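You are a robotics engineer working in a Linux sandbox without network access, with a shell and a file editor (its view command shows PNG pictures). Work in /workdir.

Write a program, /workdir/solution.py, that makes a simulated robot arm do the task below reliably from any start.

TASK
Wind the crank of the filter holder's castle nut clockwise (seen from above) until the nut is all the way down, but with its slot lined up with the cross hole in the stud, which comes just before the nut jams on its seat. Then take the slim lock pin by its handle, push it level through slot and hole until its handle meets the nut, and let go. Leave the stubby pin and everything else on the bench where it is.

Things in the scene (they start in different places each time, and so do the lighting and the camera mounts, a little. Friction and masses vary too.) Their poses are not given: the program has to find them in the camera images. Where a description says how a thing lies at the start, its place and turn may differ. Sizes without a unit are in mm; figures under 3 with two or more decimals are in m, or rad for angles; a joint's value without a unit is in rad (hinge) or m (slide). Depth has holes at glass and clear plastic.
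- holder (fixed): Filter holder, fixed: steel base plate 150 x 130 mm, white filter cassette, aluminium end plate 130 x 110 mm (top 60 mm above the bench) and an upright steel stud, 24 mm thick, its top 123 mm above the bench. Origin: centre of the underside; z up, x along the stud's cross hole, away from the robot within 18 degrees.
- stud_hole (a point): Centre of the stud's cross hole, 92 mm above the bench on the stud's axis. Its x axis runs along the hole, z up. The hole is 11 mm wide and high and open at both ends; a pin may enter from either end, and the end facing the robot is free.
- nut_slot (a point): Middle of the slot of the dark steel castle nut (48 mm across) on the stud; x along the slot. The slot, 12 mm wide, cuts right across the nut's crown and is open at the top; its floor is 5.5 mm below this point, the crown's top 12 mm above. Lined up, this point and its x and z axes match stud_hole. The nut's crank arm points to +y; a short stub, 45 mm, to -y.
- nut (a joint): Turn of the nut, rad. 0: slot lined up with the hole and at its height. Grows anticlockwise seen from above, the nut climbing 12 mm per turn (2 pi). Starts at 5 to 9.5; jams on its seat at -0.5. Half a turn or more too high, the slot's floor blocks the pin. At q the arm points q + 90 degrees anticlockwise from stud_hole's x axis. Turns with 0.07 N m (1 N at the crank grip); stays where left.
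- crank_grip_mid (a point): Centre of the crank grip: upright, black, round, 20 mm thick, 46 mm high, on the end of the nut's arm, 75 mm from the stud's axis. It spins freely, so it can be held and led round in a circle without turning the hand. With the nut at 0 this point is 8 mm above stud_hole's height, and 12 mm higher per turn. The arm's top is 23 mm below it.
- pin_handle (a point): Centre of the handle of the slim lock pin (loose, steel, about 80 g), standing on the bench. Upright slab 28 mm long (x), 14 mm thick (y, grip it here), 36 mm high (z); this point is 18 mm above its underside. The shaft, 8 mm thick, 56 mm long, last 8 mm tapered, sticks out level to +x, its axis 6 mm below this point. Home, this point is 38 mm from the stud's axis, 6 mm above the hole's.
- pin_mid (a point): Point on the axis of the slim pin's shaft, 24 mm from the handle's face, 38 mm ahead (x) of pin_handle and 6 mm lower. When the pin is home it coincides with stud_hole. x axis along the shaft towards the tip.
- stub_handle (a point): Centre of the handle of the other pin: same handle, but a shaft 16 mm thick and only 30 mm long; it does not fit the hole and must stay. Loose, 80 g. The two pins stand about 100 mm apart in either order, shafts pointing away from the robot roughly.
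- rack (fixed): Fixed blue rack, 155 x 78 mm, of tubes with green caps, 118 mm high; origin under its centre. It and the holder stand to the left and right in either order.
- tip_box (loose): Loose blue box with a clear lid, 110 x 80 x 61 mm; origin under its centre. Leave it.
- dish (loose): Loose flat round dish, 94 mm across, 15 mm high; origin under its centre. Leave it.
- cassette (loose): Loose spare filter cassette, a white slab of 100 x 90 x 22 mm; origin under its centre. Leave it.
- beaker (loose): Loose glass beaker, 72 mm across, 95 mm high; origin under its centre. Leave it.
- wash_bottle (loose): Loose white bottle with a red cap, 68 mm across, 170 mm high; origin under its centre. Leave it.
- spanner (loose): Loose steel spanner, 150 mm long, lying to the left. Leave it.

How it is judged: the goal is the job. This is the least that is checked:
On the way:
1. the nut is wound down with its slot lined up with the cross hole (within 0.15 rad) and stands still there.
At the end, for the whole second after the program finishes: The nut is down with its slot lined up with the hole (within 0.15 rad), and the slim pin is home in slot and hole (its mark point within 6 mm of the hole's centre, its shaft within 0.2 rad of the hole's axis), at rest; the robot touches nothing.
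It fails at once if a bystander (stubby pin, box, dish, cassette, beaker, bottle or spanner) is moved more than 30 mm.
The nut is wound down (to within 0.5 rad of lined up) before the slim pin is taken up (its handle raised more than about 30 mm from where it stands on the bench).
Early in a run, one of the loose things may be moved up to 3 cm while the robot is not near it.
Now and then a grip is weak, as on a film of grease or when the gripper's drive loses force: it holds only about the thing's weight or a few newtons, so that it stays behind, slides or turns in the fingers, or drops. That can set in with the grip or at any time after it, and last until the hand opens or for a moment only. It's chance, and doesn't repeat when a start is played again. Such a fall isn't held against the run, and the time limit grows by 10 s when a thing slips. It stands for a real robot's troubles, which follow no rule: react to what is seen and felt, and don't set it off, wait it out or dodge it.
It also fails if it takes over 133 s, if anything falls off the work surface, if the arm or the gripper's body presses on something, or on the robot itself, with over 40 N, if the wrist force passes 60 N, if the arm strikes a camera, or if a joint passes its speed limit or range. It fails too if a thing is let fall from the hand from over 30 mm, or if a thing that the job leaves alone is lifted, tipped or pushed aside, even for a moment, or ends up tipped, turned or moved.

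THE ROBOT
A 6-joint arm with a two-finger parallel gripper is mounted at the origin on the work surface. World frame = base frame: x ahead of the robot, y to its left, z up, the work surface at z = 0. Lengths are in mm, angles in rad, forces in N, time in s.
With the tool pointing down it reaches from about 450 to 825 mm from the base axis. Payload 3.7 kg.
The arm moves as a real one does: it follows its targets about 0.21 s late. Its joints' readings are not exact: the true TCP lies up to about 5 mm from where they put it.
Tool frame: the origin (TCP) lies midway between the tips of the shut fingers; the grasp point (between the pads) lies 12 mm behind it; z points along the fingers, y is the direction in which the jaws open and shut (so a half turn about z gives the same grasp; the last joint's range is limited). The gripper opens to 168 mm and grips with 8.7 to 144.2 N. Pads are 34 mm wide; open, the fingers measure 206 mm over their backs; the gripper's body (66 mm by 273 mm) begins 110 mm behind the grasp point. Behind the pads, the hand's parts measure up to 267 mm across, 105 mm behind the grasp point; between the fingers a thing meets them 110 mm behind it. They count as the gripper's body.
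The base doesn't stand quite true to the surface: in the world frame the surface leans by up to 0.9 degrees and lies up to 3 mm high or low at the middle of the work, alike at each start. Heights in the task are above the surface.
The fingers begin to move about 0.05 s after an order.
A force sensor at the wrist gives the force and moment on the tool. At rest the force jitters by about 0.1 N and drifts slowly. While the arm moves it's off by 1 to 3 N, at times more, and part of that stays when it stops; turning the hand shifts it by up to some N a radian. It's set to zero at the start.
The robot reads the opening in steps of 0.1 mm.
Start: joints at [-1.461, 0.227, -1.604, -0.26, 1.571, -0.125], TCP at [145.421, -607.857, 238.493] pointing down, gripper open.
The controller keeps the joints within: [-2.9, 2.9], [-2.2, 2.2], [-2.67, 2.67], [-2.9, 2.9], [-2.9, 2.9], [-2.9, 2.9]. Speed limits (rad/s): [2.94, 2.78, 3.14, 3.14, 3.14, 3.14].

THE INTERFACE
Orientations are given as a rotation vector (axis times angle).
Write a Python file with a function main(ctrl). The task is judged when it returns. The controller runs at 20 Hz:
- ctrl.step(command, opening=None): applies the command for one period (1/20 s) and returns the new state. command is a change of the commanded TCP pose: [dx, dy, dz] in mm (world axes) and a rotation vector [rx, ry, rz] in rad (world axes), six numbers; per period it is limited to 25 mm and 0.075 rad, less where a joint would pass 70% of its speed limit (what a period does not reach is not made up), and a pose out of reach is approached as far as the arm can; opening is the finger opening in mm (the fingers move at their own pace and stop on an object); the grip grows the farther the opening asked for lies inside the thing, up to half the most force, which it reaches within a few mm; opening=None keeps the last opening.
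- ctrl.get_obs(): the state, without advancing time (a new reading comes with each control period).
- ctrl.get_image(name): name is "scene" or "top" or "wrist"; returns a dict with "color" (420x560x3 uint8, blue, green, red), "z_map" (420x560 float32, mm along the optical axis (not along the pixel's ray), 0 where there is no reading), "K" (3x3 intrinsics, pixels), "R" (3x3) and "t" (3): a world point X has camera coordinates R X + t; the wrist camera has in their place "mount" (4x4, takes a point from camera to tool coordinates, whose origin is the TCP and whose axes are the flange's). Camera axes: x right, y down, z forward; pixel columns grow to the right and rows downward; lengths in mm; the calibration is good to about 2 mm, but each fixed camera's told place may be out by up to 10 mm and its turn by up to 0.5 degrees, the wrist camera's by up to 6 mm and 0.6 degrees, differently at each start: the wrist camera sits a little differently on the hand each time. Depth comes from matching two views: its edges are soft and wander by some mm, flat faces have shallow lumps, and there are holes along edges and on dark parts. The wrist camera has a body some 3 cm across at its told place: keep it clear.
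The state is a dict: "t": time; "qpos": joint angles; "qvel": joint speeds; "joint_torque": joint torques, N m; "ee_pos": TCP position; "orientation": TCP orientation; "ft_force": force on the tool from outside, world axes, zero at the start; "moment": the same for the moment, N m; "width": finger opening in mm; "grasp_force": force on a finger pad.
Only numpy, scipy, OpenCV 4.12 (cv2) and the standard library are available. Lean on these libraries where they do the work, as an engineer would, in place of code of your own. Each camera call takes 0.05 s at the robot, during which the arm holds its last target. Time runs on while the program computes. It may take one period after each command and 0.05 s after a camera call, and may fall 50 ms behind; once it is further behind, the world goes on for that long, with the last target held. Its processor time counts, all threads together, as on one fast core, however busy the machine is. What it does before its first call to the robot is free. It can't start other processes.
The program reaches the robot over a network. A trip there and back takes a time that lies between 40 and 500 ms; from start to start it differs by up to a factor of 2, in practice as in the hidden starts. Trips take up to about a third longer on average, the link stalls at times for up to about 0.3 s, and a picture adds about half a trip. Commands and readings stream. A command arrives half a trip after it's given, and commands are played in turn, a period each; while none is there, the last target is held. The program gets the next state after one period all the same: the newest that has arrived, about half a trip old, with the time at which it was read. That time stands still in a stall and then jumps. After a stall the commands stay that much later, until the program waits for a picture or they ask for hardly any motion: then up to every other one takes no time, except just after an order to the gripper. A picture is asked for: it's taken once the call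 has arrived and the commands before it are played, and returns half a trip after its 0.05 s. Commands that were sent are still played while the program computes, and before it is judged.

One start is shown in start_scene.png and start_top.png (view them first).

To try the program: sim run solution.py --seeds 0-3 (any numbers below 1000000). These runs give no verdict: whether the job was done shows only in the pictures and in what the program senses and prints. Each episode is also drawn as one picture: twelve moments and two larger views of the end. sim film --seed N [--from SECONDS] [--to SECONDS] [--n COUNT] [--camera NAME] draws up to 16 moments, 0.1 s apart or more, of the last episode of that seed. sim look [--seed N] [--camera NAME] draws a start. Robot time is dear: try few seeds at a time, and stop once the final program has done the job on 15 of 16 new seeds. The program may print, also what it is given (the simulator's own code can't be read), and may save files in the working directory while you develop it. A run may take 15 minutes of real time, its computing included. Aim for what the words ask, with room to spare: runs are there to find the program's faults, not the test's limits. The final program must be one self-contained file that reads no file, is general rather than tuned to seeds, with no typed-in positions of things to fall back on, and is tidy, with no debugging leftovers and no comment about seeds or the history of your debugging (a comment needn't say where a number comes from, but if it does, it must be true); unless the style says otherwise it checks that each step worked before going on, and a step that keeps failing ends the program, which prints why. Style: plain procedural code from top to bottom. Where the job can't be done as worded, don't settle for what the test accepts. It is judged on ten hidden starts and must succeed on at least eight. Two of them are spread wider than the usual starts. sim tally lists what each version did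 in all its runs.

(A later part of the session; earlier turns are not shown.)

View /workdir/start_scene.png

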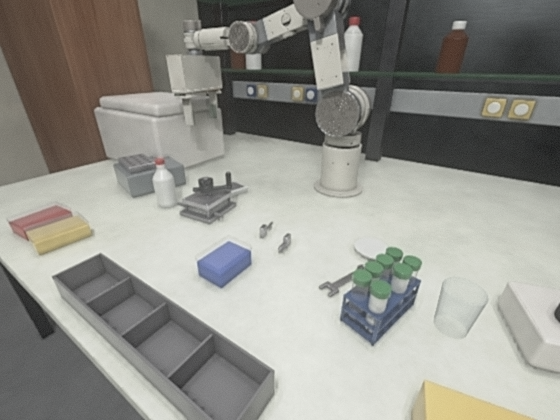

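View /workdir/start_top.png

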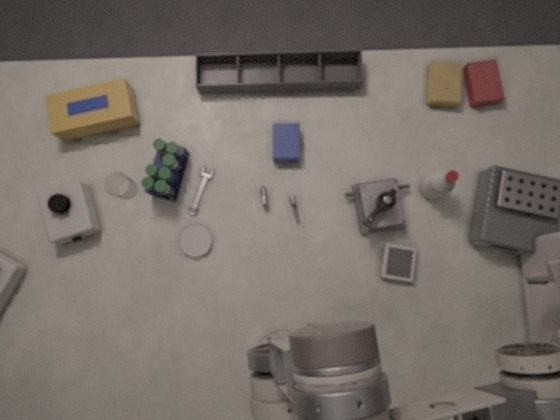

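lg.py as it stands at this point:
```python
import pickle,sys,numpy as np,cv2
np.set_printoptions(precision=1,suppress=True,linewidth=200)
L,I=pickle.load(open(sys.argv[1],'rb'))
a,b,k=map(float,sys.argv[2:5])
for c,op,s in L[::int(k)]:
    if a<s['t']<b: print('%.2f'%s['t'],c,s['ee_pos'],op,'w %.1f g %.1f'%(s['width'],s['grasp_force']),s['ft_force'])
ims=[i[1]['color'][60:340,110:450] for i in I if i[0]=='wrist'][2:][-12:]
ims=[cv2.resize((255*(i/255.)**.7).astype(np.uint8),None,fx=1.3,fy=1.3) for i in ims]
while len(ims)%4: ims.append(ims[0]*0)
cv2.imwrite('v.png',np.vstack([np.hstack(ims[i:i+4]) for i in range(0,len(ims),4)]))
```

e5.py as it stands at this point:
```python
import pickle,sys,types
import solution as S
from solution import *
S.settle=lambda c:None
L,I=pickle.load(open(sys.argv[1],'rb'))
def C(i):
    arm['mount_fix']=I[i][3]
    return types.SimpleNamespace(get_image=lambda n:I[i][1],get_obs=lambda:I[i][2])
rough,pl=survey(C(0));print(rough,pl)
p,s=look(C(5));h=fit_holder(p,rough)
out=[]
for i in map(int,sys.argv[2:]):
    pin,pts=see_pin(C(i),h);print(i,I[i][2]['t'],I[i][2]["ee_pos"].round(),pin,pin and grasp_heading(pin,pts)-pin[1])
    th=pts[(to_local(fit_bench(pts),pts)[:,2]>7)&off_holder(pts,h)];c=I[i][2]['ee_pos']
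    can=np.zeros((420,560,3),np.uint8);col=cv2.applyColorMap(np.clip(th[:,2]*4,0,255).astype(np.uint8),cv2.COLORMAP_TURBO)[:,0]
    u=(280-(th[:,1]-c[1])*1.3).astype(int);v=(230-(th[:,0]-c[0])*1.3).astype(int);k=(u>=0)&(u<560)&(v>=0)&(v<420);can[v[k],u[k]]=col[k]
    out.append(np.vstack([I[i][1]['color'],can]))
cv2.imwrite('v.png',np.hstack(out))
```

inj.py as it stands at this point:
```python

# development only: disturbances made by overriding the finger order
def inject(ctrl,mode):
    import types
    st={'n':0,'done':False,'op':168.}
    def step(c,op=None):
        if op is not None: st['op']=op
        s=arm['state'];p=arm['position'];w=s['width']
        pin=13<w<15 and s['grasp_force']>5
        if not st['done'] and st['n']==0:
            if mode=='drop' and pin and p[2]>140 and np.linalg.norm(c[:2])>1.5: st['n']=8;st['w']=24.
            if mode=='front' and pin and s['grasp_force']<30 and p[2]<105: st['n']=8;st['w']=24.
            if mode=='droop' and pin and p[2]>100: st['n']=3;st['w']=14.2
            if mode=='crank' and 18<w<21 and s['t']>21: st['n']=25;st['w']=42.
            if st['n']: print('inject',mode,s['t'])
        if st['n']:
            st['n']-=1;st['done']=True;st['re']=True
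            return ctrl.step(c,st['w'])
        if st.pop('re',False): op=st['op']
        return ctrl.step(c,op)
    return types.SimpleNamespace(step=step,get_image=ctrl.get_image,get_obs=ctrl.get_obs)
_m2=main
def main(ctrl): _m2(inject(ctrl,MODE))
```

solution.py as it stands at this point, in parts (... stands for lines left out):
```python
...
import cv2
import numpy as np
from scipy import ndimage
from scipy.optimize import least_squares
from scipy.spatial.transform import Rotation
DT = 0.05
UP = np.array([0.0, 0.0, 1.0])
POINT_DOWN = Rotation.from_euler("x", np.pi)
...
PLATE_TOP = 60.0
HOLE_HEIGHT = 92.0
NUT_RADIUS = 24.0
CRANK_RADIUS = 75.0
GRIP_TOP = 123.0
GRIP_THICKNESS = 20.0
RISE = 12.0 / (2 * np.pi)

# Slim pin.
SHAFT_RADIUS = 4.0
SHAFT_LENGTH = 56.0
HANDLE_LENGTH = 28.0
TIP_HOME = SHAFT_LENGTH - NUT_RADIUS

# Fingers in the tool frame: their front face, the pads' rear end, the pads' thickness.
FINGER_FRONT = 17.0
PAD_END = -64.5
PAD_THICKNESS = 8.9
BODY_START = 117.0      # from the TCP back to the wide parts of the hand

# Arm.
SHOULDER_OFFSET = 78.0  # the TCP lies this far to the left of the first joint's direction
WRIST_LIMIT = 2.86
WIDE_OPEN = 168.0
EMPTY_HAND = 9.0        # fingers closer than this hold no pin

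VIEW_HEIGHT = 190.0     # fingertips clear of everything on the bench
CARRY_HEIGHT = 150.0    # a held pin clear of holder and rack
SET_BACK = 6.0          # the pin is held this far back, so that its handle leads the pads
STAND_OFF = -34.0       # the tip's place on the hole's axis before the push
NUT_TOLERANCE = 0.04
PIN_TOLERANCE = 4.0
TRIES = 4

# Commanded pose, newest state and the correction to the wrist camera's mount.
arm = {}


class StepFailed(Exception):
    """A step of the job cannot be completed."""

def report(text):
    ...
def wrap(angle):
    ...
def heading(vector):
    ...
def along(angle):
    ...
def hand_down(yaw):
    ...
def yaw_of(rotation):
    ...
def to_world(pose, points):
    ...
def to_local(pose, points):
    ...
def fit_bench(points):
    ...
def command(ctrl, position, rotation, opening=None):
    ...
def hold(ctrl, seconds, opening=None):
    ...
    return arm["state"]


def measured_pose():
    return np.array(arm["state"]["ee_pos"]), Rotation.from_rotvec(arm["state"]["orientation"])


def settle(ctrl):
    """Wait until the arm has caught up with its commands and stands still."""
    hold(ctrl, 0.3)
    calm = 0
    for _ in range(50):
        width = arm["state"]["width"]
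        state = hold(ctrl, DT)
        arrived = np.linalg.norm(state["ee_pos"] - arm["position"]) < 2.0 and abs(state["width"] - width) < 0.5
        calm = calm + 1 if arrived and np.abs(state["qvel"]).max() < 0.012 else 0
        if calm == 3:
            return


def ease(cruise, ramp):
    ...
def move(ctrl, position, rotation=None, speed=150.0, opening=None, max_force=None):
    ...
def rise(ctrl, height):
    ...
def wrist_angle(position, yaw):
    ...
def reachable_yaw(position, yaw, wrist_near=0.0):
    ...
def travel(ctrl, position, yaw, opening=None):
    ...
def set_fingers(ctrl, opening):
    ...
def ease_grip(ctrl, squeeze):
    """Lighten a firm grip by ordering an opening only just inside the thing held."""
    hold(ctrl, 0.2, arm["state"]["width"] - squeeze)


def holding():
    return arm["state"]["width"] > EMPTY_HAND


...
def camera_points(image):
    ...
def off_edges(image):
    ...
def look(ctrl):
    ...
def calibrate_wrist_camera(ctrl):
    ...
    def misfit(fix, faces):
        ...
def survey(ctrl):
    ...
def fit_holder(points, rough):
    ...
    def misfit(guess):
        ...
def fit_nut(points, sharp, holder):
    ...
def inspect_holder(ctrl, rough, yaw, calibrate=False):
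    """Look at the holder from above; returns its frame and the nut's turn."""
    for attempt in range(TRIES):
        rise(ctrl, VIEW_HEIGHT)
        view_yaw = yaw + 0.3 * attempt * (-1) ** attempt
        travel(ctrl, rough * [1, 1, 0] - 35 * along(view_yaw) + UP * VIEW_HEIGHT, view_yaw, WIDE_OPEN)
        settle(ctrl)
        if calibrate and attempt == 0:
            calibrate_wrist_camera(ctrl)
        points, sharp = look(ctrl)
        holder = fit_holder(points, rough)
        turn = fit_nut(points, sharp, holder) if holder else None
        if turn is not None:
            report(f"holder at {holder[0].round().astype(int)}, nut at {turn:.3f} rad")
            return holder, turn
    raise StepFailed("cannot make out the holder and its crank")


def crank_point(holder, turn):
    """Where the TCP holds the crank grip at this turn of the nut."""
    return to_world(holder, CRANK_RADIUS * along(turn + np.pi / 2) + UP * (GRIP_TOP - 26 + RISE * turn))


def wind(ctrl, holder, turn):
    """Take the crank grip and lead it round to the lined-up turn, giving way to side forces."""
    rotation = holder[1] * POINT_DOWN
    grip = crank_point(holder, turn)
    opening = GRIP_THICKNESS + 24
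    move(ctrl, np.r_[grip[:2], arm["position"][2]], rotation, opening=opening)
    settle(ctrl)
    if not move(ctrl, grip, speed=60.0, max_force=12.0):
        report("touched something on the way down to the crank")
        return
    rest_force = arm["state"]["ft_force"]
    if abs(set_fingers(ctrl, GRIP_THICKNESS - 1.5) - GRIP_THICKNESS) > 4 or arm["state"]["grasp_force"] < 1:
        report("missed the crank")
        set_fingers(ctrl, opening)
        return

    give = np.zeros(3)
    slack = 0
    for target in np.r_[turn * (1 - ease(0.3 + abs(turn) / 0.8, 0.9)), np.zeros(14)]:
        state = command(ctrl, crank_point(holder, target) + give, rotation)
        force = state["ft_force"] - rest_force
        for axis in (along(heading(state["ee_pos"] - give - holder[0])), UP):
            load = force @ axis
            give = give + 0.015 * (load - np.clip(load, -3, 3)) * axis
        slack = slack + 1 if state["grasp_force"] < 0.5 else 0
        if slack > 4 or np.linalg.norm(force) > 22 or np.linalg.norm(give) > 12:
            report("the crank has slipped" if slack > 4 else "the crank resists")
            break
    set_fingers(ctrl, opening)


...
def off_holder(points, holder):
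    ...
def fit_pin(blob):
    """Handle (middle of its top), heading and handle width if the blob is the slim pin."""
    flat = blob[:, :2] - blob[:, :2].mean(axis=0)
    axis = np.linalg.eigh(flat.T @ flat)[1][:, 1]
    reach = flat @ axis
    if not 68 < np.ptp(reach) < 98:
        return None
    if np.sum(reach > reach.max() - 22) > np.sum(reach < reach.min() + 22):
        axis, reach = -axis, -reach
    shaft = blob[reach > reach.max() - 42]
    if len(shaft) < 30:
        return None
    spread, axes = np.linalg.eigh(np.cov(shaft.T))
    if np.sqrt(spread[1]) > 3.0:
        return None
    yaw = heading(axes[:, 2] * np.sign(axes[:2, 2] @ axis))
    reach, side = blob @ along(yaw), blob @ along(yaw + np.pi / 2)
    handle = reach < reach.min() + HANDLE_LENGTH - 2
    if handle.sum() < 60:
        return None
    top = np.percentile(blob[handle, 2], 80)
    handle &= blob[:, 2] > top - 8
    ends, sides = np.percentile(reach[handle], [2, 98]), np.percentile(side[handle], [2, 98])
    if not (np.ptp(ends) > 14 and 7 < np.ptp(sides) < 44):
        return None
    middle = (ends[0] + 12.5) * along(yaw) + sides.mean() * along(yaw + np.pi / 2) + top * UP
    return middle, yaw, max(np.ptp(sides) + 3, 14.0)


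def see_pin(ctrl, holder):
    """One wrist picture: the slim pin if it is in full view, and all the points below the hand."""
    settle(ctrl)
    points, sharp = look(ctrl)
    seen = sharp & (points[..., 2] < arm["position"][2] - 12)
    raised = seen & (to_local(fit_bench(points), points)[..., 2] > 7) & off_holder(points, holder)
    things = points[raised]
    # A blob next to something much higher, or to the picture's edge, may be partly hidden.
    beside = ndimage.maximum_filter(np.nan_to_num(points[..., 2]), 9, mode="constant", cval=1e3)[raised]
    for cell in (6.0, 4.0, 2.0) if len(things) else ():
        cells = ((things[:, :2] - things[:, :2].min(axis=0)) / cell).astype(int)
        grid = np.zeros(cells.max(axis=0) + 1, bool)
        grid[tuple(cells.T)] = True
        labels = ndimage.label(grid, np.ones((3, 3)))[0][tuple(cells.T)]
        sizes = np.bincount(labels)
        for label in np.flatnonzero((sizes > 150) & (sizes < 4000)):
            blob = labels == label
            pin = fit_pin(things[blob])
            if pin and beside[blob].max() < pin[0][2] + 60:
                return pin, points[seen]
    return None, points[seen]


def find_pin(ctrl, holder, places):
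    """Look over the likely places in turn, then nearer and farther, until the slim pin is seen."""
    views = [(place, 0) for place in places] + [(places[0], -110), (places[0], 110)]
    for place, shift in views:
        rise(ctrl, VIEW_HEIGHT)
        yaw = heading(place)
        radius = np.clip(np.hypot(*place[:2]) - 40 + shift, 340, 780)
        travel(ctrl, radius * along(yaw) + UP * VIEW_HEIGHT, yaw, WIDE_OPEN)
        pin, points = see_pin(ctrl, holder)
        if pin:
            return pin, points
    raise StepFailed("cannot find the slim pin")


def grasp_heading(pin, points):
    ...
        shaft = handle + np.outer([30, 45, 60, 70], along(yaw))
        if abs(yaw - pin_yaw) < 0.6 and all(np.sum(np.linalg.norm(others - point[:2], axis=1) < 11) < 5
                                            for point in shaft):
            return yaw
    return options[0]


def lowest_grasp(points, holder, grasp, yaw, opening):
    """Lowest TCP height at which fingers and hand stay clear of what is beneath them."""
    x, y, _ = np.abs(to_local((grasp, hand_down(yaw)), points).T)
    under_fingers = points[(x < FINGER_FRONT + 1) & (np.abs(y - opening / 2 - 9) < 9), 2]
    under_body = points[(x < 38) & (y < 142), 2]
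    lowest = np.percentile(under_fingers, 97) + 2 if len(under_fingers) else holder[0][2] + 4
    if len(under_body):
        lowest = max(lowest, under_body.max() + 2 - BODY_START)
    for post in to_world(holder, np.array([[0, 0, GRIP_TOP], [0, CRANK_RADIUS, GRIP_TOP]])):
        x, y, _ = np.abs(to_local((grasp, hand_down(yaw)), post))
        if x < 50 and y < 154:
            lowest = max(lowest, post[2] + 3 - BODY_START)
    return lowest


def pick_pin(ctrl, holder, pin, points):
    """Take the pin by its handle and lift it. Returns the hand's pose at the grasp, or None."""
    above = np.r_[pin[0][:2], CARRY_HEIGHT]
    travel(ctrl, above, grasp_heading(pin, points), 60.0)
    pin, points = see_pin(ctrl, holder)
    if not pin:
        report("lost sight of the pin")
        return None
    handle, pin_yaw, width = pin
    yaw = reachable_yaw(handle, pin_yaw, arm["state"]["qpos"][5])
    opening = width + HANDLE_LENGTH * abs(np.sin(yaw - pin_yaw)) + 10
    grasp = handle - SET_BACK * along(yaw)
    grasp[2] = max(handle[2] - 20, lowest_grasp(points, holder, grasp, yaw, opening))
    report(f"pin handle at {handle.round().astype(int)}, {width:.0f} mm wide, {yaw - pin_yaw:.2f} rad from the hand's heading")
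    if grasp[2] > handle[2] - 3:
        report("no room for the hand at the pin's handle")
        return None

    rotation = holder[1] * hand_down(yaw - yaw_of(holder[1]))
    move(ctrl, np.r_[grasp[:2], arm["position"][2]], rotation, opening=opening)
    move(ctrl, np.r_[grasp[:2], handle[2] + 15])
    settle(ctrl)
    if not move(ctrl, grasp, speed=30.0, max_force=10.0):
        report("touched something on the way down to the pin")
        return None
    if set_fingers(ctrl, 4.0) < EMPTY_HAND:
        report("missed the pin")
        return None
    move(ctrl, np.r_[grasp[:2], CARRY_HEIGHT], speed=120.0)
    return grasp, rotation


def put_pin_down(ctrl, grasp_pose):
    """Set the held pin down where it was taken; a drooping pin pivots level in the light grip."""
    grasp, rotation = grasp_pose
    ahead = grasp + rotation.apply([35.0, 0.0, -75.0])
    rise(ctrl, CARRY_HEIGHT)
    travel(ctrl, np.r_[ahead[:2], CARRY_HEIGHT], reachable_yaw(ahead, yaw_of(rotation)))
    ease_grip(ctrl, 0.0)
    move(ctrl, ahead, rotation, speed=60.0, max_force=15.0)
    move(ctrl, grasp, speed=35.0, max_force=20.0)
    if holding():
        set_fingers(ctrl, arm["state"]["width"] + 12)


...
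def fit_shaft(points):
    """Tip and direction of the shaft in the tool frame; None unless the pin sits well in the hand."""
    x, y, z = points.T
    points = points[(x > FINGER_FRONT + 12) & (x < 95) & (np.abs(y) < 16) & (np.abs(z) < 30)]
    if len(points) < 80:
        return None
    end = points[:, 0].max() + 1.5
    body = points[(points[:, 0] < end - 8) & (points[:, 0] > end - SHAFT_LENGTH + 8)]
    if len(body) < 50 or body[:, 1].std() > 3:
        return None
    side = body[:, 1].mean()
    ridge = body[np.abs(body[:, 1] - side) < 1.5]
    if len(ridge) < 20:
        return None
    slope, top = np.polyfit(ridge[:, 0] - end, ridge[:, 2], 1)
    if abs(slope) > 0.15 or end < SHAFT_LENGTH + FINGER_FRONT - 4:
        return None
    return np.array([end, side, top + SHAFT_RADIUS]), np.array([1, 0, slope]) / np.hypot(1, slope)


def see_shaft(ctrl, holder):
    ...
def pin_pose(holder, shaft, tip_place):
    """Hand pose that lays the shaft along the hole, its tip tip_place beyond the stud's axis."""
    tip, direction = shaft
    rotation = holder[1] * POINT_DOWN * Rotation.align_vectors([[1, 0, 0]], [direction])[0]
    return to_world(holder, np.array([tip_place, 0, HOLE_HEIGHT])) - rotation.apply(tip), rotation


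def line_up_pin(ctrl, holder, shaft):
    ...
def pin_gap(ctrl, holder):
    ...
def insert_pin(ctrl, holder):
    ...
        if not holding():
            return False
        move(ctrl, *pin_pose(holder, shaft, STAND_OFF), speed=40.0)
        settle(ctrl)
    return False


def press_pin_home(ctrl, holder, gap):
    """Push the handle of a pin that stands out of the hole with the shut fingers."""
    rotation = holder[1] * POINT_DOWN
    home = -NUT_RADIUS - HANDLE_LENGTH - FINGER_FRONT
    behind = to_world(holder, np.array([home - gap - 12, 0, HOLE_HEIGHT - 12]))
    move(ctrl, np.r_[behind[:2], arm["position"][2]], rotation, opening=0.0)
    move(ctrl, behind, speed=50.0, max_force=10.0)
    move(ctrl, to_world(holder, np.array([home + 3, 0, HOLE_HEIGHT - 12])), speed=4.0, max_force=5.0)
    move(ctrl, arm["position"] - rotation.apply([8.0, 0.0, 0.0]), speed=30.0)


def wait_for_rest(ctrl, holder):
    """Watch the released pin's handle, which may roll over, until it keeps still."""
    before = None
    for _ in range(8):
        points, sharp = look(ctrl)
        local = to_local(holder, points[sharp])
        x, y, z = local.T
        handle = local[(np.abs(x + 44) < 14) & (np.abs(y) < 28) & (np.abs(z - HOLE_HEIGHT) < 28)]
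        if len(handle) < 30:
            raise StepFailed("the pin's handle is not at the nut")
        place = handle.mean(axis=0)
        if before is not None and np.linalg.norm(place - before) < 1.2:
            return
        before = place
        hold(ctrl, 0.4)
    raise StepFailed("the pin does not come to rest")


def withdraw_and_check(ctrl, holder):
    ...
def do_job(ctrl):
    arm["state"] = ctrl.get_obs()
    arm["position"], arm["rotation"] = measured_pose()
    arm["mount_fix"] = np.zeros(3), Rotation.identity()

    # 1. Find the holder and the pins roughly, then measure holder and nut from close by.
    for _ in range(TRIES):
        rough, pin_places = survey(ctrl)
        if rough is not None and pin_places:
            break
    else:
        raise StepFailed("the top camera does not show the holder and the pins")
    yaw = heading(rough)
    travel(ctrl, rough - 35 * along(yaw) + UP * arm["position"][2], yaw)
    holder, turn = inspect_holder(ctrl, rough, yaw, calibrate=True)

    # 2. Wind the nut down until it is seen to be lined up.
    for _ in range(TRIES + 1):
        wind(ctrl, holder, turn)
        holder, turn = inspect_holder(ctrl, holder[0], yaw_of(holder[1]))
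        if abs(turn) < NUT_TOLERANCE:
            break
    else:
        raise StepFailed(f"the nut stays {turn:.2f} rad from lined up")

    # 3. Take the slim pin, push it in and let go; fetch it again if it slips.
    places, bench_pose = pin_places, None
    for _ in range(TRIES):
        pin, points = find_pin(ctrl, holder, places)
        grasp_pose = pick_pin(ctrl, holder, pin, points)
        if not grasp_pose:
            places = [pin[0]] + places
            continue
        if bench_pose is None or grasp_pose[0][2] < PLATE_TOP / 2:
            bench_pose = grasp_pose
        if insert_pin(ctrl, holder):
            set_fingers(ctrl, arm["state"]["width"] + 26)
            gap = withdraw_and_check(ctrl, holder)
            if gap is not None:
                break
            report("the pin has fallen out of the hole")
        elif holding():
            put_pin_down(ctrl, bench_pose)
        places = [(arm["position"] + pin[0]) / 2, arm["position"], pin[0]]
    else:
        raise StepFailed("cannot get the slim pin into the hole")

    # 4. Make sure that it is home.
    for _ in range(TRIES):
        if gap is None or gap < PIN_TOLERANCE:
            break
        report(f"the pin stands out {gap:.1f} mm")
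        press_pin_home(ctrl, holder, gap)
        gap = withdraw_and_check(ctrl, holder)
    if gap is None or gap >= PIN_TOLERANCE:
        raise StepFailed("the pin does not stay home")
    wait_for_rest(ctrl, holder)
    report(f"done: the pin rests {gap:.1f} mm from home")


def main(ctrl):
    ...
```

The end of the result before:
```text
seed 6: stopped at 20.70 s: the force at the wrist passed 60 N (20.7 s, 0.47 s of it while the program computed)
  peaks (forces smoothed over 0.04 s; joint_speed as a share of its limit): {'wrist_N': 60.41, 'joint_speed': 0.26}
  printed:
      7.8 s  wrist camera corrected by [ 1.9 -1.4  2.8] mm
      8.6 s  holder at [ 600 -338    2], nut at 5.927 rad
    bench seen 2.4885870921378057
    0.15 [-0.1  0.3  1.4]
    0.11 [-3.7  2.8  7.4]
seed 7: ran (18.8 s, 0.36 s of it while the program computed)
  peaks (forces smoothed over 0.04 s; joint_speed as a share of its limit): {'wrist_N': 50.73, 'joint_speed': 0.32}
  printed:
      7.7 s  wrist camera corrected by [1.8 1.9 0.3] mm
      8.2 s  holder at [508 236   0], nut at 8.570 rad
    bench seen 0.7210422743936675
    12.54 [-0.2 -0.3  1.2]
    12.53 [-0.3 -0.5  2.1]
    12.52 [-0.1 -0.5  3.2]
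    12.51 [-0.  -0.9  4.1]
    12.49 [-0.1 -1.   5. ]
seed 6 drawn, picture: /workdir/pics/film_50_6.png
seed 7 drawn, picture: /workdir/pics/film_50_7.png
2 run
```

```bash
cd /workdir; python3 - <<'E'
s=open('solution.py').read()
def rep(a,b,n=1):
    global s
    assert s.count(a)==n,(a,s.count(a))
    s=s.replace(a,b)
rep('''BODY_START = 117.0      # from the TCP back to the wide parts of the hand
''','''RAIL_START = 117.0      # from the TCP back to the fingers' carriages
BODY_START = 122.0      # and to the gripper's body
''')
rep('''EMPTY_HAND = 9.0        # fingers closer than this hold no pin
''','')
rep('''HANDLE_LENGTH = 28.0
''','''HANDLE_LENGTH = 28.0
HANDLE_THICKNESS = 14.0
HANDLE_HEIGHT = 36.0
''')
rep("# Commanded pose, newest state and the correction to the wrist camera's mount.","# Commanded pose, newest state, width of the firm grip and the wrist camera's mount correction.")
rep('''    hold(ctrl, 0.2, arm["state"]["width"] - squeeze)''','''    hold(ctrl, 0.2, arm["firm_width"] - squeeze)''')
rep('''    return arm["state"]["width"] > EMPTY_HAND''','''    return arm["state"]["grasp_force"] > 0.15''')
rep('''def crank_point(''','''def lean_for(holder):
    """Lean of the fingers towards the base, so as to reach a holder that stands close to it."""
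    return 0.1 if np.hypot(*holder[0][:2]) < 490 else 0.0


def working_rotation(holder, yaw=None):
    """Hand square to the bench but for that lean, heading along the hole unless yaw is given."""
    turn = 0.0 if yaw is None else yaw - yaw_of(holder[1])
    return holder[1] * Rotation.from_euler("ZY", [turn, lean_for(holder)]) * POINT_DOWN


def crank_point(''')
rep("    rotation = holder[1] * POINT_DOWN\n","    rotation = working_rotation(holder)\n",2)
rep(''' > 4 or arm["state"]["grasp_force"] < 1:''',''' > 4 or not holding():''')
rep('''slack = slack + 1 if state["grasp_force"] < 0.5 else 0''','''slack = 0 if holding() else slack + 1''')
rep("max(np.ptp(sides) + 3, 14.0)","max(np.ptp(sides) + 3, HANDLE_THICKNESS)")
a=s.index('def lowest_grasp(');b=s.index('def pick_pin(')
s=s[:a]+'''def lowest_grasp(points, holder, grasp, yaw, opening):
    """Lowest TCP height at which fingers and hand stay clear of what is beneath them."""
    frame = grasp, hand_down(yaw)
    x, y, _ = np.abs(to_local(frame, points).T)
    under_fingers = points[(x < FINGER_FRONT + 1) & (np.abs(y - opening / 2 - 9) < 9), 2]
    floor = np.percentile(under_fingers, 97) + 2 if len(under_fingers) else holder[0][2] + 4

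    # The hand may hide the stud and the crank grip from the camera, so they are added.
    posts = [[12 * np.cos(a), y + 12 * np.sin(a), GRIP_TOP] for y in (0, CRANK_RADIUS) for a in range(6)]
    tall = np.vstack([points[off_holder(points, holder)], to_world(holder, np.array(posts))])
    x, y, _ = np.abs(to_local(frame, tall).T)
    for half_span, start in ((opening / 2 + 55, RAIL_START), (142, BODY_START)):
        floor = max(floor, tall[(x < 48) & (y < half_span), 2].max(initial=0) + 3 - start)
    return floor + 25 * lean_for(holder)


def close_on_handle(ctrl, width):
    """Grip the handle across its height if it lies on its side, else across its thickness."""
    for size in (HANDLE_HEIGHT, HANDLE_THICKNESS):
        if size < width + 8:
            arm["firm_width"] = set_fingers(ctrl, size - 1.5)
            if holding():
                return True
    return False


'''+s[b:]
rep("grasp[2] > handle[2] - 3:","grasp[2] > handle[2] - 6:")
rep("rotation = holder[1] * hand_down(yaw - yaw_of(holder[1]))","rotation = working_rotation(holder, yaw)")
rep('''    settle(ctrl)
    if not move(ctrl, grasp, speed=30.0''','''    settle(ctrl)
    if np.linalg.norm(arm["state"]["ee_pos"] - arm["position"]) > 4:
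        raise StepFailed("the pin lies out of the arm's reach")
    if not move(ctrl, grasp, speed=30.0''')
rep('''    if set_fingers(ctrl, 4.0) < EMPTY_HAND:''','''    if not close_on_handle(ctrl, width):''')
rep('''    if holding():
        set_fingers(ctrl, arm["state"]["width"] + 12)
''','''    set_fingers(ctrl, arm["firm_width"] + 12)
''')
rep('''set_fingers(ctrl, arm["state"]["width"] + 26)''','''set_fingers(ctrl, arm["firm_width"] + 26)''')
rep("if abs(slope) > 0.15 or","if not -0.22 < slope < 0.12 or")
a=s.index('def press_pin_home(');b=s.index('def wait_for_rest(')
s=s[:a]+'''def press_pin_home(ctrl, holder, gap):
    """Push the handle of a pin that stands out of the hole with the shut fingers."""
    rotation = working_rotation(holder)
    reach = NUT_RADIUS + HANDLE_LENGTH + FINGER_FRONT + 34 * lean_for(holder)
    home = to_world(holder, np.array([-reach, 0, HOLE_HEIGHT - 12]))
    ahead = holder[1].apply([1.0, 0.0, 0.0])
    behind = home - (gap + 10) * ahead
    move(ctrl, np.r_[behind[:2], arm["position"][2]], rotation, opening=0.0)
    if move(ctrl, behind, speed=50.0, max_force=10.0):
        if move(ctrl, home - 2 * ahead, speed=3.5, max_force=4.0):
            move(ctrl, home + ahead, speed=1.2, max_force=2.5)
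        move(ctrl, arm["position"] - 8 * ahead, speed=30.0)


'''+s[b:]
rep('''        if insert_pin(ctrl, holder):
            set_fingers''','''        inserted = insert_pin(ctrl, holder)
        places = [(arm["position"] + pin[0]) / 2, arm["position"], pin[0]]
        if inserted:
            set_fingers''')
rep('''            put_pin_down(ctrl, bench_pose)
        places = [(arm["position"] + pin[0]) / 2, arm["position"], pin[0]]
''','''            put_pin_down(ctrl, bench_pose)
            places = [bench_pose[0]] + places
''')
open('solution.py','w').write(s)
s=open('inj.py').read()
s=s.replace("            if mode=='crank'","""            if mode=='early' and pin and s['grasp_force']<30 and p[2]<105 and np.linalg.norm(c[:2])>.7:
                st['k']=st.get('k',0)+1
                if st['k']==62: st['n']=8;st['w']=30.
            if mode=='crank'""")
s=s.replace("st['n']=3;st['w']=14.2","st['n']=2;st['w']=14.15")
s=s.replace("        if st['n']:\n            st['n']-=1","        if np.linalg.norm(s['ft_force'])>15: print('F',round(s['t'],2),s['ft_force'].round(),s['ee_pos'].round(1),round(w,1))\n        if st['n']:\n            st['n']-=1")
open('inj.py','w').write(s)
E
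cat > mk.sh <<'E'
for m in drop droop front early none; do (cat solution.py rec.py inj.py; echo "MODE='$m'") > dev_$m.py; done
E
sh mk.sh; sim run dev_drop.py --seeds 6; sim run dev_front.py --seeds 10; sim run dev_early.py --seeds 114
```

```text
seed 6: ran (123.92 s, 1.18 s of it while the program computed)
  peaks (forces smoothed over 0.04 s; joint_speed as a share of its limit): {'wrist_N': 14.38, 'joint_speed': 0.37}
  printed:
      7.8 s  wrist camera corrected by [ 2.  -1.4  2.8] mm
      8.6 s  holder at [ 600 -338    2], nut at 5.929 rad
     29.0 s  holder at [ 600 -337    2], nut at -0.004 rad
     36.4 s  pin handle at [ 495 -189   38], 14 mm wide, 0.00 rad from the hand's heading
     45.6 s  the pin is gone from the fingers
     53.5 s  pin handle at [ 494 -187   38], 14 mm wide, 0.00 rad from the hand's heading
     62.7 s  the pin is gone from the fingers
     70.6 s  pin handle at [ 492 -186   38], 14 mm wide, 0.00 rad from the hand's heading
    inject drop 80.1333
     83.1 s  the pin is gone from the fingers
     90.5 s  pin handle at [ 492 -147   16], 35 mm wide, 0.00 rad from the hand's heading
    F 114.79 [-13.   4.   7.] [ 556.7 -328.8   91.5] 35.9
    115.7 s  pin pushed in, contact felt, seen -0.5 mm from home
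    122.3 s  done: the pin rests 1.3 mm from home
    /workdir/data/r_219551.pkl
seed 6 drawn, picture: /workdir/pics/film_51_6.png
1 run
seed 10: ran (68.89 s, 1.02 s of it while the program computed)
  peaks (forces smoothed over 0.04 s; joint_speed as a share of its limit): {'wrist_N': 8.42, 'joint_speed': 0.41}
  printed:
      6.9 s  wrist camera corrected by [ 4.3  4.4 -4.2] mm
      7.5 s  holder at [ 558 -248    2], nut at 8.351 rad
     29.6 s  holder at [ 558 -247    2], nut at 0.004 rad
     36.7 s  pin handle at [638 -10  36], 14 mm wide, 0.00 rad from the hand's heading
    inject front 42.3083
     61.9 s  pin pushed in, contact felt, seen -0.2 mm from home
     67.4 s  done: the pin rests 3.0 mm from home
    /workdir/data/r_220250.pkl
seed 10 drawn, picture: /workdir/pics/film_52_10.png
1 run
seed 114: ran (77.09 s, 0.79 s of it while the program computed)
  peaks (forces smoothed over 0.04 s; joint_speed as a share of its limit): {'wrist_N': 7.8, 'joint_speed': 0.37}
  printed:
      7.4 s  wrist camera corrected by [ 2.4  0.2 -4. ] mm
      7.8 s  holder at [411 206   2], nut at 5.362 rad
     26.7 s  holder at [411 206   1], nut at -0.011 rad
     33.9 s  pin handle at [ 447 -149   39], 14 mm wide, 0.00 rad from the hand's heading
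    inject early 53.7417
     60.8 s  the pin did not go in
     75.6 s  giving up: cannot find the slim pin
    /workdir/data/r_220977.pkl
seed 114 drawn, picture: /workdir/pics/film_53_114.png
1 run
```

```bash
cd /workdir; python3 lg.py data/r_219551.pkl 39.5 46 3; python3 e5.py data/r_219551.pkl 7 8 9 >/dev/null; cp v.png v2.png; python3 lg.py data/r_220977.pkl 53 57 6
```

View /workdir/v2.png

View /workdir/v.png

```text
39.51 [ 489.7 -192.4   51.7] [ 489.8 -192.5   53. ] None w 23.9 g 0.0 [-1.2 -0.5  0.1]
39.66 [ 489.7 -192.4   47.7] [ 489.7 -192.5   52.9] None w 23.9 g 0.0 [-1.3 -0.5  0.1]
39.81 [ 489.7 -192.4   43.3] [ 489.7 -192.5   52.9] None w 23.9 g 0.0 [-1.3 -0.6  0. ]
39.96 [ 489.7 -192.4   39. ] [ 489.7 -192.5   52.8] None w 23.9 g 0.0 [-1.3 -0.6  0.1]
40.11 [ 489.7 -192.4   34.6] [ 489.9 -192.6   52.2] None w 23.9 g 0.0 [-1.1 -0.6  0.6]
40.26 [ 489.7 -192.4   30.2] [ 489.8 -192.6   49.2] None w 23.9 g 0.0 [-1.1 -0.7  0.5]
40.41 [ 489.7 -192.4   25.8] [ 489.5 -192.4   44.7] None w 23.9 g 0.0 [-1.2 -0.9  0. ]
40.56 [ 489.7 -192.4   21.5] [ 489.6 -192.4   40.4] None w 23.9 g 0.0 [-1.1 -0.6 -0. ]
40.71 [ 489.7 -192.4   18.2] [ 489.6 -192.5   36.2] None w 23.9 g 0.0 [-1.2 -0.9  0.1]
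40.86 [ 489.7 -192.4   17.8] [ 489.7 -192.5   31.9] None w 23.9 g 0.0 [-0.9 -0.4  0.2]
41.01 [ 489.7 -192.4   17.8] [ 489.7 -192.5   27.5] None w 23.9 g 0.0 [-0.6 -0.3  0.2]
41.16 [ 489.7 -192.4   17.8] [ 489.7 -192.5   23.2] None w 23.9 g 0.0 [-1.  -0.9 -0.2]
41.31 [ 489.7 -192.4   17.8] [ 489.4 -192.4   19.3] 12.5 w 23.9 g 0.0 [-1.  -0.7 -0.4]
41.46 [ 489.7 -192.4   17.8] [ 489.5 -192.4   18. ] 12.5 w 23.9 g 0.0 [-1.1 -0.6  0. ]
41.61 [ 489.7 -192.4   17.8] [ 489.8 -192.6   18.2] 12.5 w 23.9 g 0.0 [-1.1 -0.5  0.1]
41.76 [ 489.7 -192.4   17.8] [ 489.8 -192.6   18.1] 12.5 w 23.9 g 0.0 [-1.  -0.6  0.2]
41.91 [ 489.7 -192.4   17.8] [ 489.8 -192.5   18. ] 12.5 w 16.2 g 0.1 [-1.1 -0.9  0.2]
42.06 [ 489.7 -192.4   17.8] [ 489.8 -192.5   17.9] 12.5 w 13.7 g 54.9 [-0.7 -1.   0.6]
42.21 [ 489.7 -192.4   17.8] [ 489.7 -192.5   17.9] None w 14.0 g 3.2 [-0.9 -0.9  0.3]
42.36 [ 489.7 -192.4   19.3] [ 489.7 -192.5   17.8] None w 14.0 g 2.5 [-0.8 -1.1  0.2]
42.51 [ 489.7 -192.4   25.7] [ 489.7 -192.5   17.8] None w 14.0 g 2.5 [-0.7 -1.   0.2]
42.66 [ 489.7 -192.4   38.5] [ 489.7 -192.5   17.8] None w 14.0 g 2.5 [-0.7 -1.   0.3]
42.81 [ 489.7 -192.4   55.2] [ 489.7 -192.5   17.8] None w 14.0 g 2.5 [-0.8 -1.1  0.2]
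42.96 [ 489.7 -192.4   72.4] [ 489.1 -192.1   17.9] None w 14.0 g 2.5 [-0.9 -0.7 -0.6]
43.11 [ 489.7 -192.4   89.7] [ 488.2 -191.6   22. ] None w 14.0 g 2.5 [-1.4 -0.7 -0.9]
43.26 [ 489.7 -192.4  106.9] [ 488.8 -192.    33.4] None w 14.0 g 2.5 [-1.3 -0.6 -1. ]
43.41 [ 489.7 -192.4  123.9] [ 489.7 -192.5   49.3] None w 12.6 g 0.0 [-0.7 -0.4 -0.7]
43.56 [ 489.7 -192.4  138.5] [ 489.9 -192.6   66.3] None w 12.6 g 0.0 [-0.8 -0.3 -0.4]
43.71 [ 489.7 -192.4  147.1] [ 490.  -192.7   83.5] None w 12.6 g 0.0 [-1.   0.2  0.1]
43.86 [ 489.7 -192.4  149.8] [ 490.  -192.7  100.8] None w 12.6 g 0.0 [-0.3 -0.3 -0. ]
44.01 [ 489.7 -192.4  150. ] [ 490.  -192.7  117.9] None w 12.6 g 0.0 [-0.9 -0.8  0.2]
44.16 [ 489.7 -192.4  150. ] [ 490.2 -192.8  133.5] None w 12.6 g 0.0 [-0.7 -0.9  1.1]
44.31 [ 489.7 -192.4  150. ] [ 490.2 -192.8  144.3] None w 12.6 g 0.0 [-1.1 -0.6  0.3]
44.46 [ 489.7 -192.4  150. ] [ 489.8 -192.5  148.2] None w 12.6 g 0.0 [-1.2 -0.3  0.4]
44.61 [ 489.7 -192.4  150. ] [ 489.4 -192.3  148.9] None w 12.6 g 0.0 [-1.1 -0.4 -0.1]
44.76 [ 489.7 -192.4  150. ] [ 489.4 -192.3  149.3] None w 12.6 g 0.0 [-0.9 -0.6  0. ]
45.77 [ 489.7 -192.4  150. ] [ 489.7 -192.4  150. ] None w 12.6 g 0.0 [-0.9 -0.5 -0.1]
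45.92 [ 489.7 -192.4  151.7] [ 489.7 -192.4  150. ] None w 12.6 g 0.0 [-0.9 -0.5 -0. ]
53.24 [324.2 194.7  97.2] [317.2 193.9  97.2] None w 13.9 g 17.4 [-0.3  0.6 -0.8]
53.54 [328.9 195.2  97.2] [321.9 194.5  97.2] None w 13.9 g 17.4 [-0.2  0.3 -0.9]
53.84 [333.7 195.8  97.2] [326.6 195.   97.2] None w 13.9 g 17.4 [-0.4  0.3 -0.9]
54.14 [338.4 196.3  97.2] [331.4 195.5  97.2] None w 18.2 g 0.0 [-0.3  0.4 -0.4]
54.44 [343.1 196.8  97.1] [336.2 196.1  97.2] None w 29.9 g 0.0 [-0.3  0.6 -0.1]
54.74 [347.9 197.4  97.1] [340.9 196.6  97.2] None w 13.7 g 0.0 [-0.3  0.3 -0.4]
55.04 [352.6 197.9  97.1] [345.6 197.1  97.1] None w 13.6 g 0.0 [-0.3  0.5 -0.2]
55.34 [354.6 198.1  97.1] [350.4 197.6  97.1] None w 13.6 g 0.0 [-0.1  0.8 -0.3]
55.64 [354.6 198.1  97.1] [354. 198.  97.] None w 13.6 g 0.0 [-0.4  0.4 -0.3]
55.94 [354.7 198.1  97.1] [354.6 198.1  97.2] None w 13.6 g 0.0 [-0.4  0.6 -0.1]
56.24 [355.1 198.2  97.1] [354.6 198.1  97.1] None w 13.6 g 0.0 [-0.5  0.6 -0.1]
56.54 [355.6 198.2  97.1] [354.9 198.1  97.1] None w 13.6 g 0.0 [-0.3  0.6  0. ]
56.84 [356.  198.3  97.1] [355.3 198.2  97.1] None w 13.6 g 0.0 [-0.4  0.6 -0.1]
```

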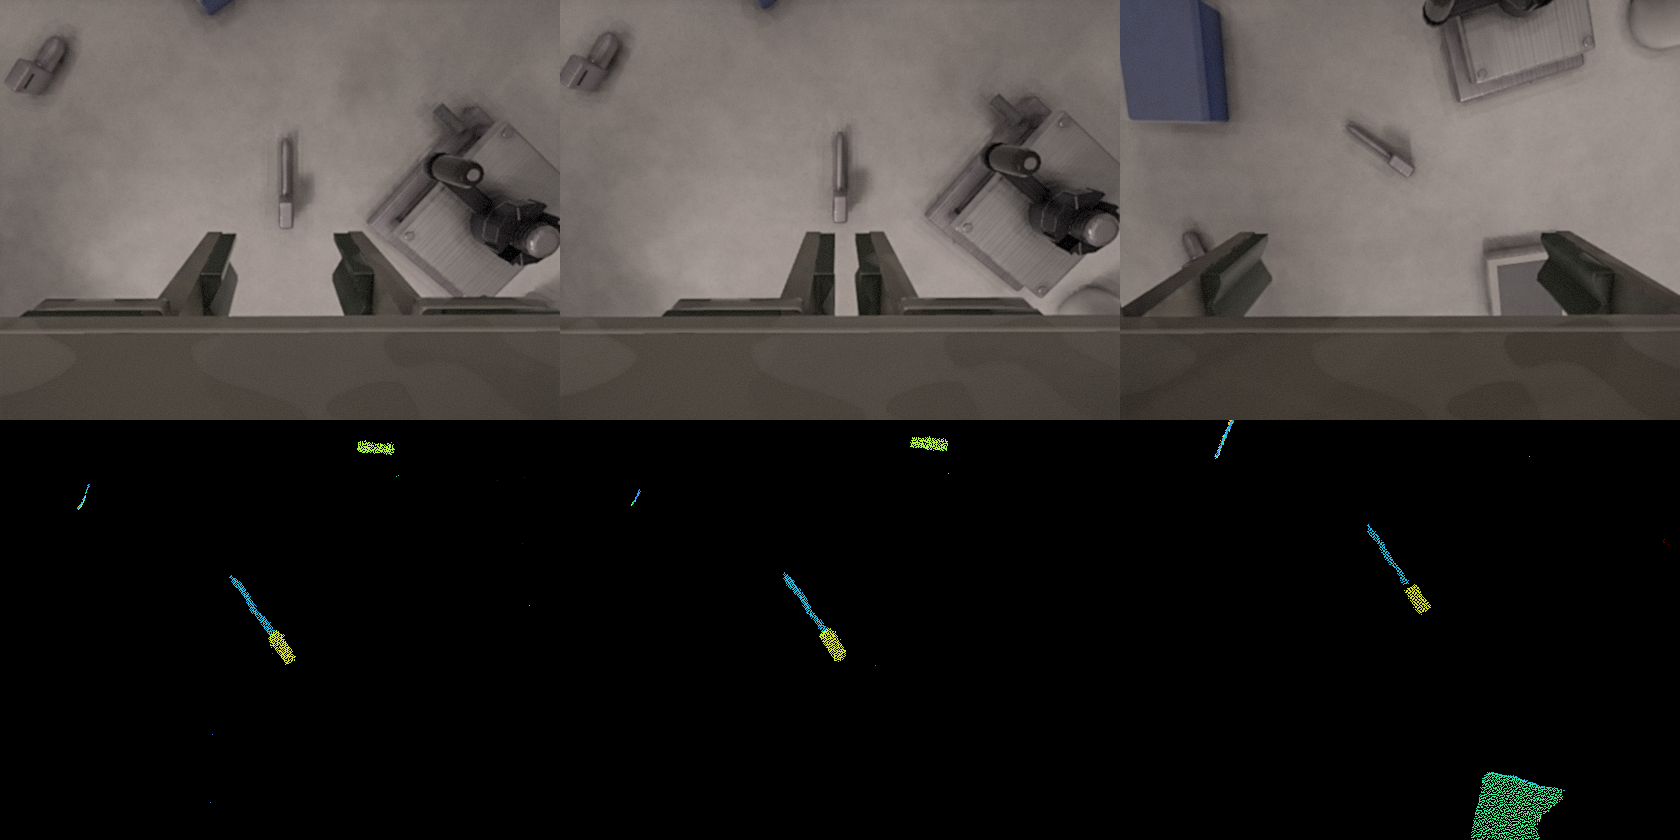

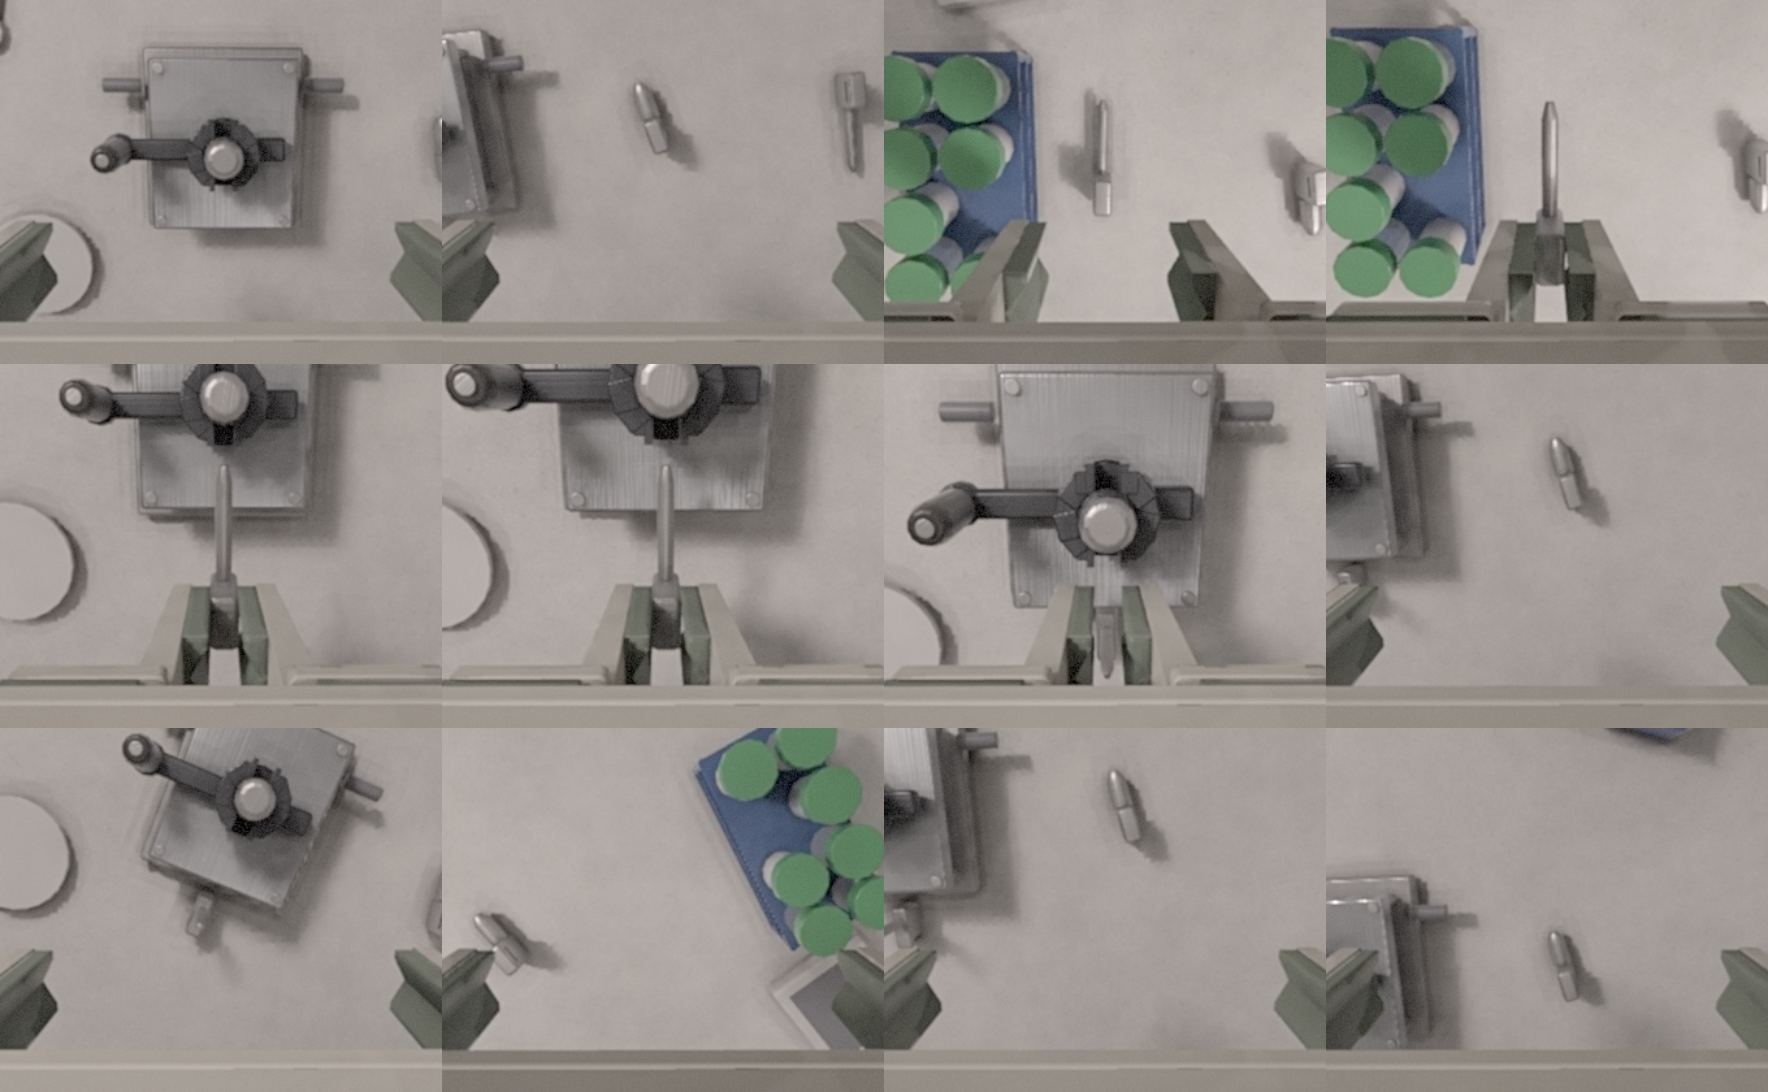

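```bash
cd /workdir; python3 - <<'E'
s=open('solution.py').read()
def rep(a,b,n=1):
    global s
    assert s.count(a)==n,(a,s.count(a))
    s=s.replace(a,b)
a=s.index('def close_on_handle(');b=s.index('def pick_pin(')
s=s[:a]+'''def close_on_handle(ctrl, width):
    """Grip the handle, across its height if it lies on its side; grip anew if that feels weak."""
    for size in (HANDLE_HEIGHT, HANDLE_THICKNESS):
        for _ in range(TRIES if size < width + 8 else 0):
            arm["firm_width"] = set_fingers(ctrl, size - 1.5)
            if not holding():
                break
            if arm["state"]["grasp_force"] > FIRM_GRIP:
                return True
            report(f"the grip is weak, {arm['state']['grasp_force']:.1f} N")
            set_fingers(ctrl, size + 10)
    return False


'''+s[b:]
rep("WIDE_OPEN = 168.0\n","WIDE_OPEN = 168.0\nFIRM_GRIP = 20.0\n")
rep('''    """Look over the likely places in turn, then nearer and farther, until the slim pin is seen."""
    views = [(place, 0) for place in places] + [(places[0], -110), (places[0], 110)]
    for place, shift in views:
''','''    """Look from where the hand is, then over the likely places, until the slim pin is seen."""
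    rise(ctrl, CARRY_HEIGHT)
    hold(ctrl, 0.3, max(arm["state"]["width"], 60.0))
    pin, points = see_pin(ctrl, holder)
    for place, shift in [(place, 0) for place in places] + [(places[0], -110), (places[0], 110)]:
        if pin:
            break
''')
rep('''        if pin:
            return pin, points
    raise StepFailed("cannot find the slim pin")
''','''    if not pin:
        raise StepFailed("cannot find the slim pin")
    return pin, points
''')
rep('''        report("missed the pin")
''','''        report("got no hold of the pin")
        set_fingers(ctrl, opening)
''')
open('solution.py','w').write(s)
s=open('inj.py').read()
s=s.replace("st['n']=2;st['w']=14.15","st['n']=7;st['w']=13.93").replace("mode=='droop' and pin and p[2]>100","mode=='droop' and pin and p[2]>149")
s=s.replace("s['grasp_force']<30 and p[2]<105: st","s['grasp_force']<30 and 80<p[2]<105: st").replace("st['k']==62: st['n']=8;st['w']=30.","st['k']==70: st['n']=60;st['w']=30.")
open('inj.py','w').write(s)
E
sh mk.sh; sim run dev_droop.py --seeds 9; sim run dev_front.py --seeds 15; sim run dev_early.py --seeds 114
```

```text
seed 9: ran (68.23 s, 0.82 s of it while the program computed)
  peaks (forces smoothed over 0.04 s; joint_speed as a share of its limit): {'wrist_N': 9.15, 'joint_speed': 0.4}
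  printed:
      7.9 s  wrist camera corrected by [ 0.3 -2.2  0.5] mm
      8.4 s  holder at [596 246  -1], nut at 8.173 rad
     30.2 s  holder at [596 246  -1], nut at -0.005 rad
     37.5 s  pin handle at [ 575 -132   38], 14 mm wide, 0.00 rad from the hand's heading
    inject droop 44.475
     61.3 s  pin pushed in, contact felt, seen -0.2 mm from home
     66.7 s  done: the pin rests 3.0 mm from home
    /workdir/data/r_222069.pkl
seed 9 drawn, picture: /workdir/pics/film_54_9.png
1 run
seed 15: ran (96.65 s, 1.24 s of it while the program computed)
  peaks (forces smoothed over 0.04 s; joint_speed as a share of its limit): {'wrist_N': 12.05, 'joint_speed': 0.41}
  printed:
      7.1 s  wrist camera corrected by [1.  6.2 3.1] mm
      7.7 s  holder at [ 611 -239    2], nut at 6.023 rad
     27.1 s  holder at [ 611 -238    2], nut at -0.010 rad
     34.4 s  pin handle at [601  -8  37], 14 mm wide, 0.00 rad from the hand's heading
    inject front 47.85
     49.8 s  the pin is gone from the fingers
     63.0 s  pin handle at [ 433 -188   39], 14 mm wide, 0.00 rad from the hand's heading
     89.3 s  pin pushed in, contact felt, seen -1.1 mm from home
     95.1 s  done: the pin rests 3.5 mm from home
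    /workdir/data/r_222941.pkl
seed 15 drawn, picture: /workdir/pics/film_55_15.png
1 run
seed 114: ran (81.91 s, 0.9 s of it while the program computed)
  peaks (forces smoothed over 0.04 s; joint_speed as a share of its limit): {'wrist_N': 10.21, 'joint_speed': 0.37}
  printed:
      7.4 s  wrist camera corrected by [ 2.4  0.3 -4. ] mm
      7.8 s  holder at [411 206   1], nut at 5.359 rad
     26.6 s  holder at [411 206   1], nut at -0.002 rad
     35.1 s  pin handle at [ 447 -148   39], 14 mm wide, 0.00 rad from the hand's heading
    inject early 55.9917
     60.6 s  pin pushed in, contact felt, seen 10.6 mm from home
     64.4 s  the pin stands out 11.3 mm
     80.4 s  done: the pin rests 2.4 mm from home
    /workdir/data/r_223773.pkl
seed 114 drawn, picture: /workdir/pics/film_56_114.png
1 run
```

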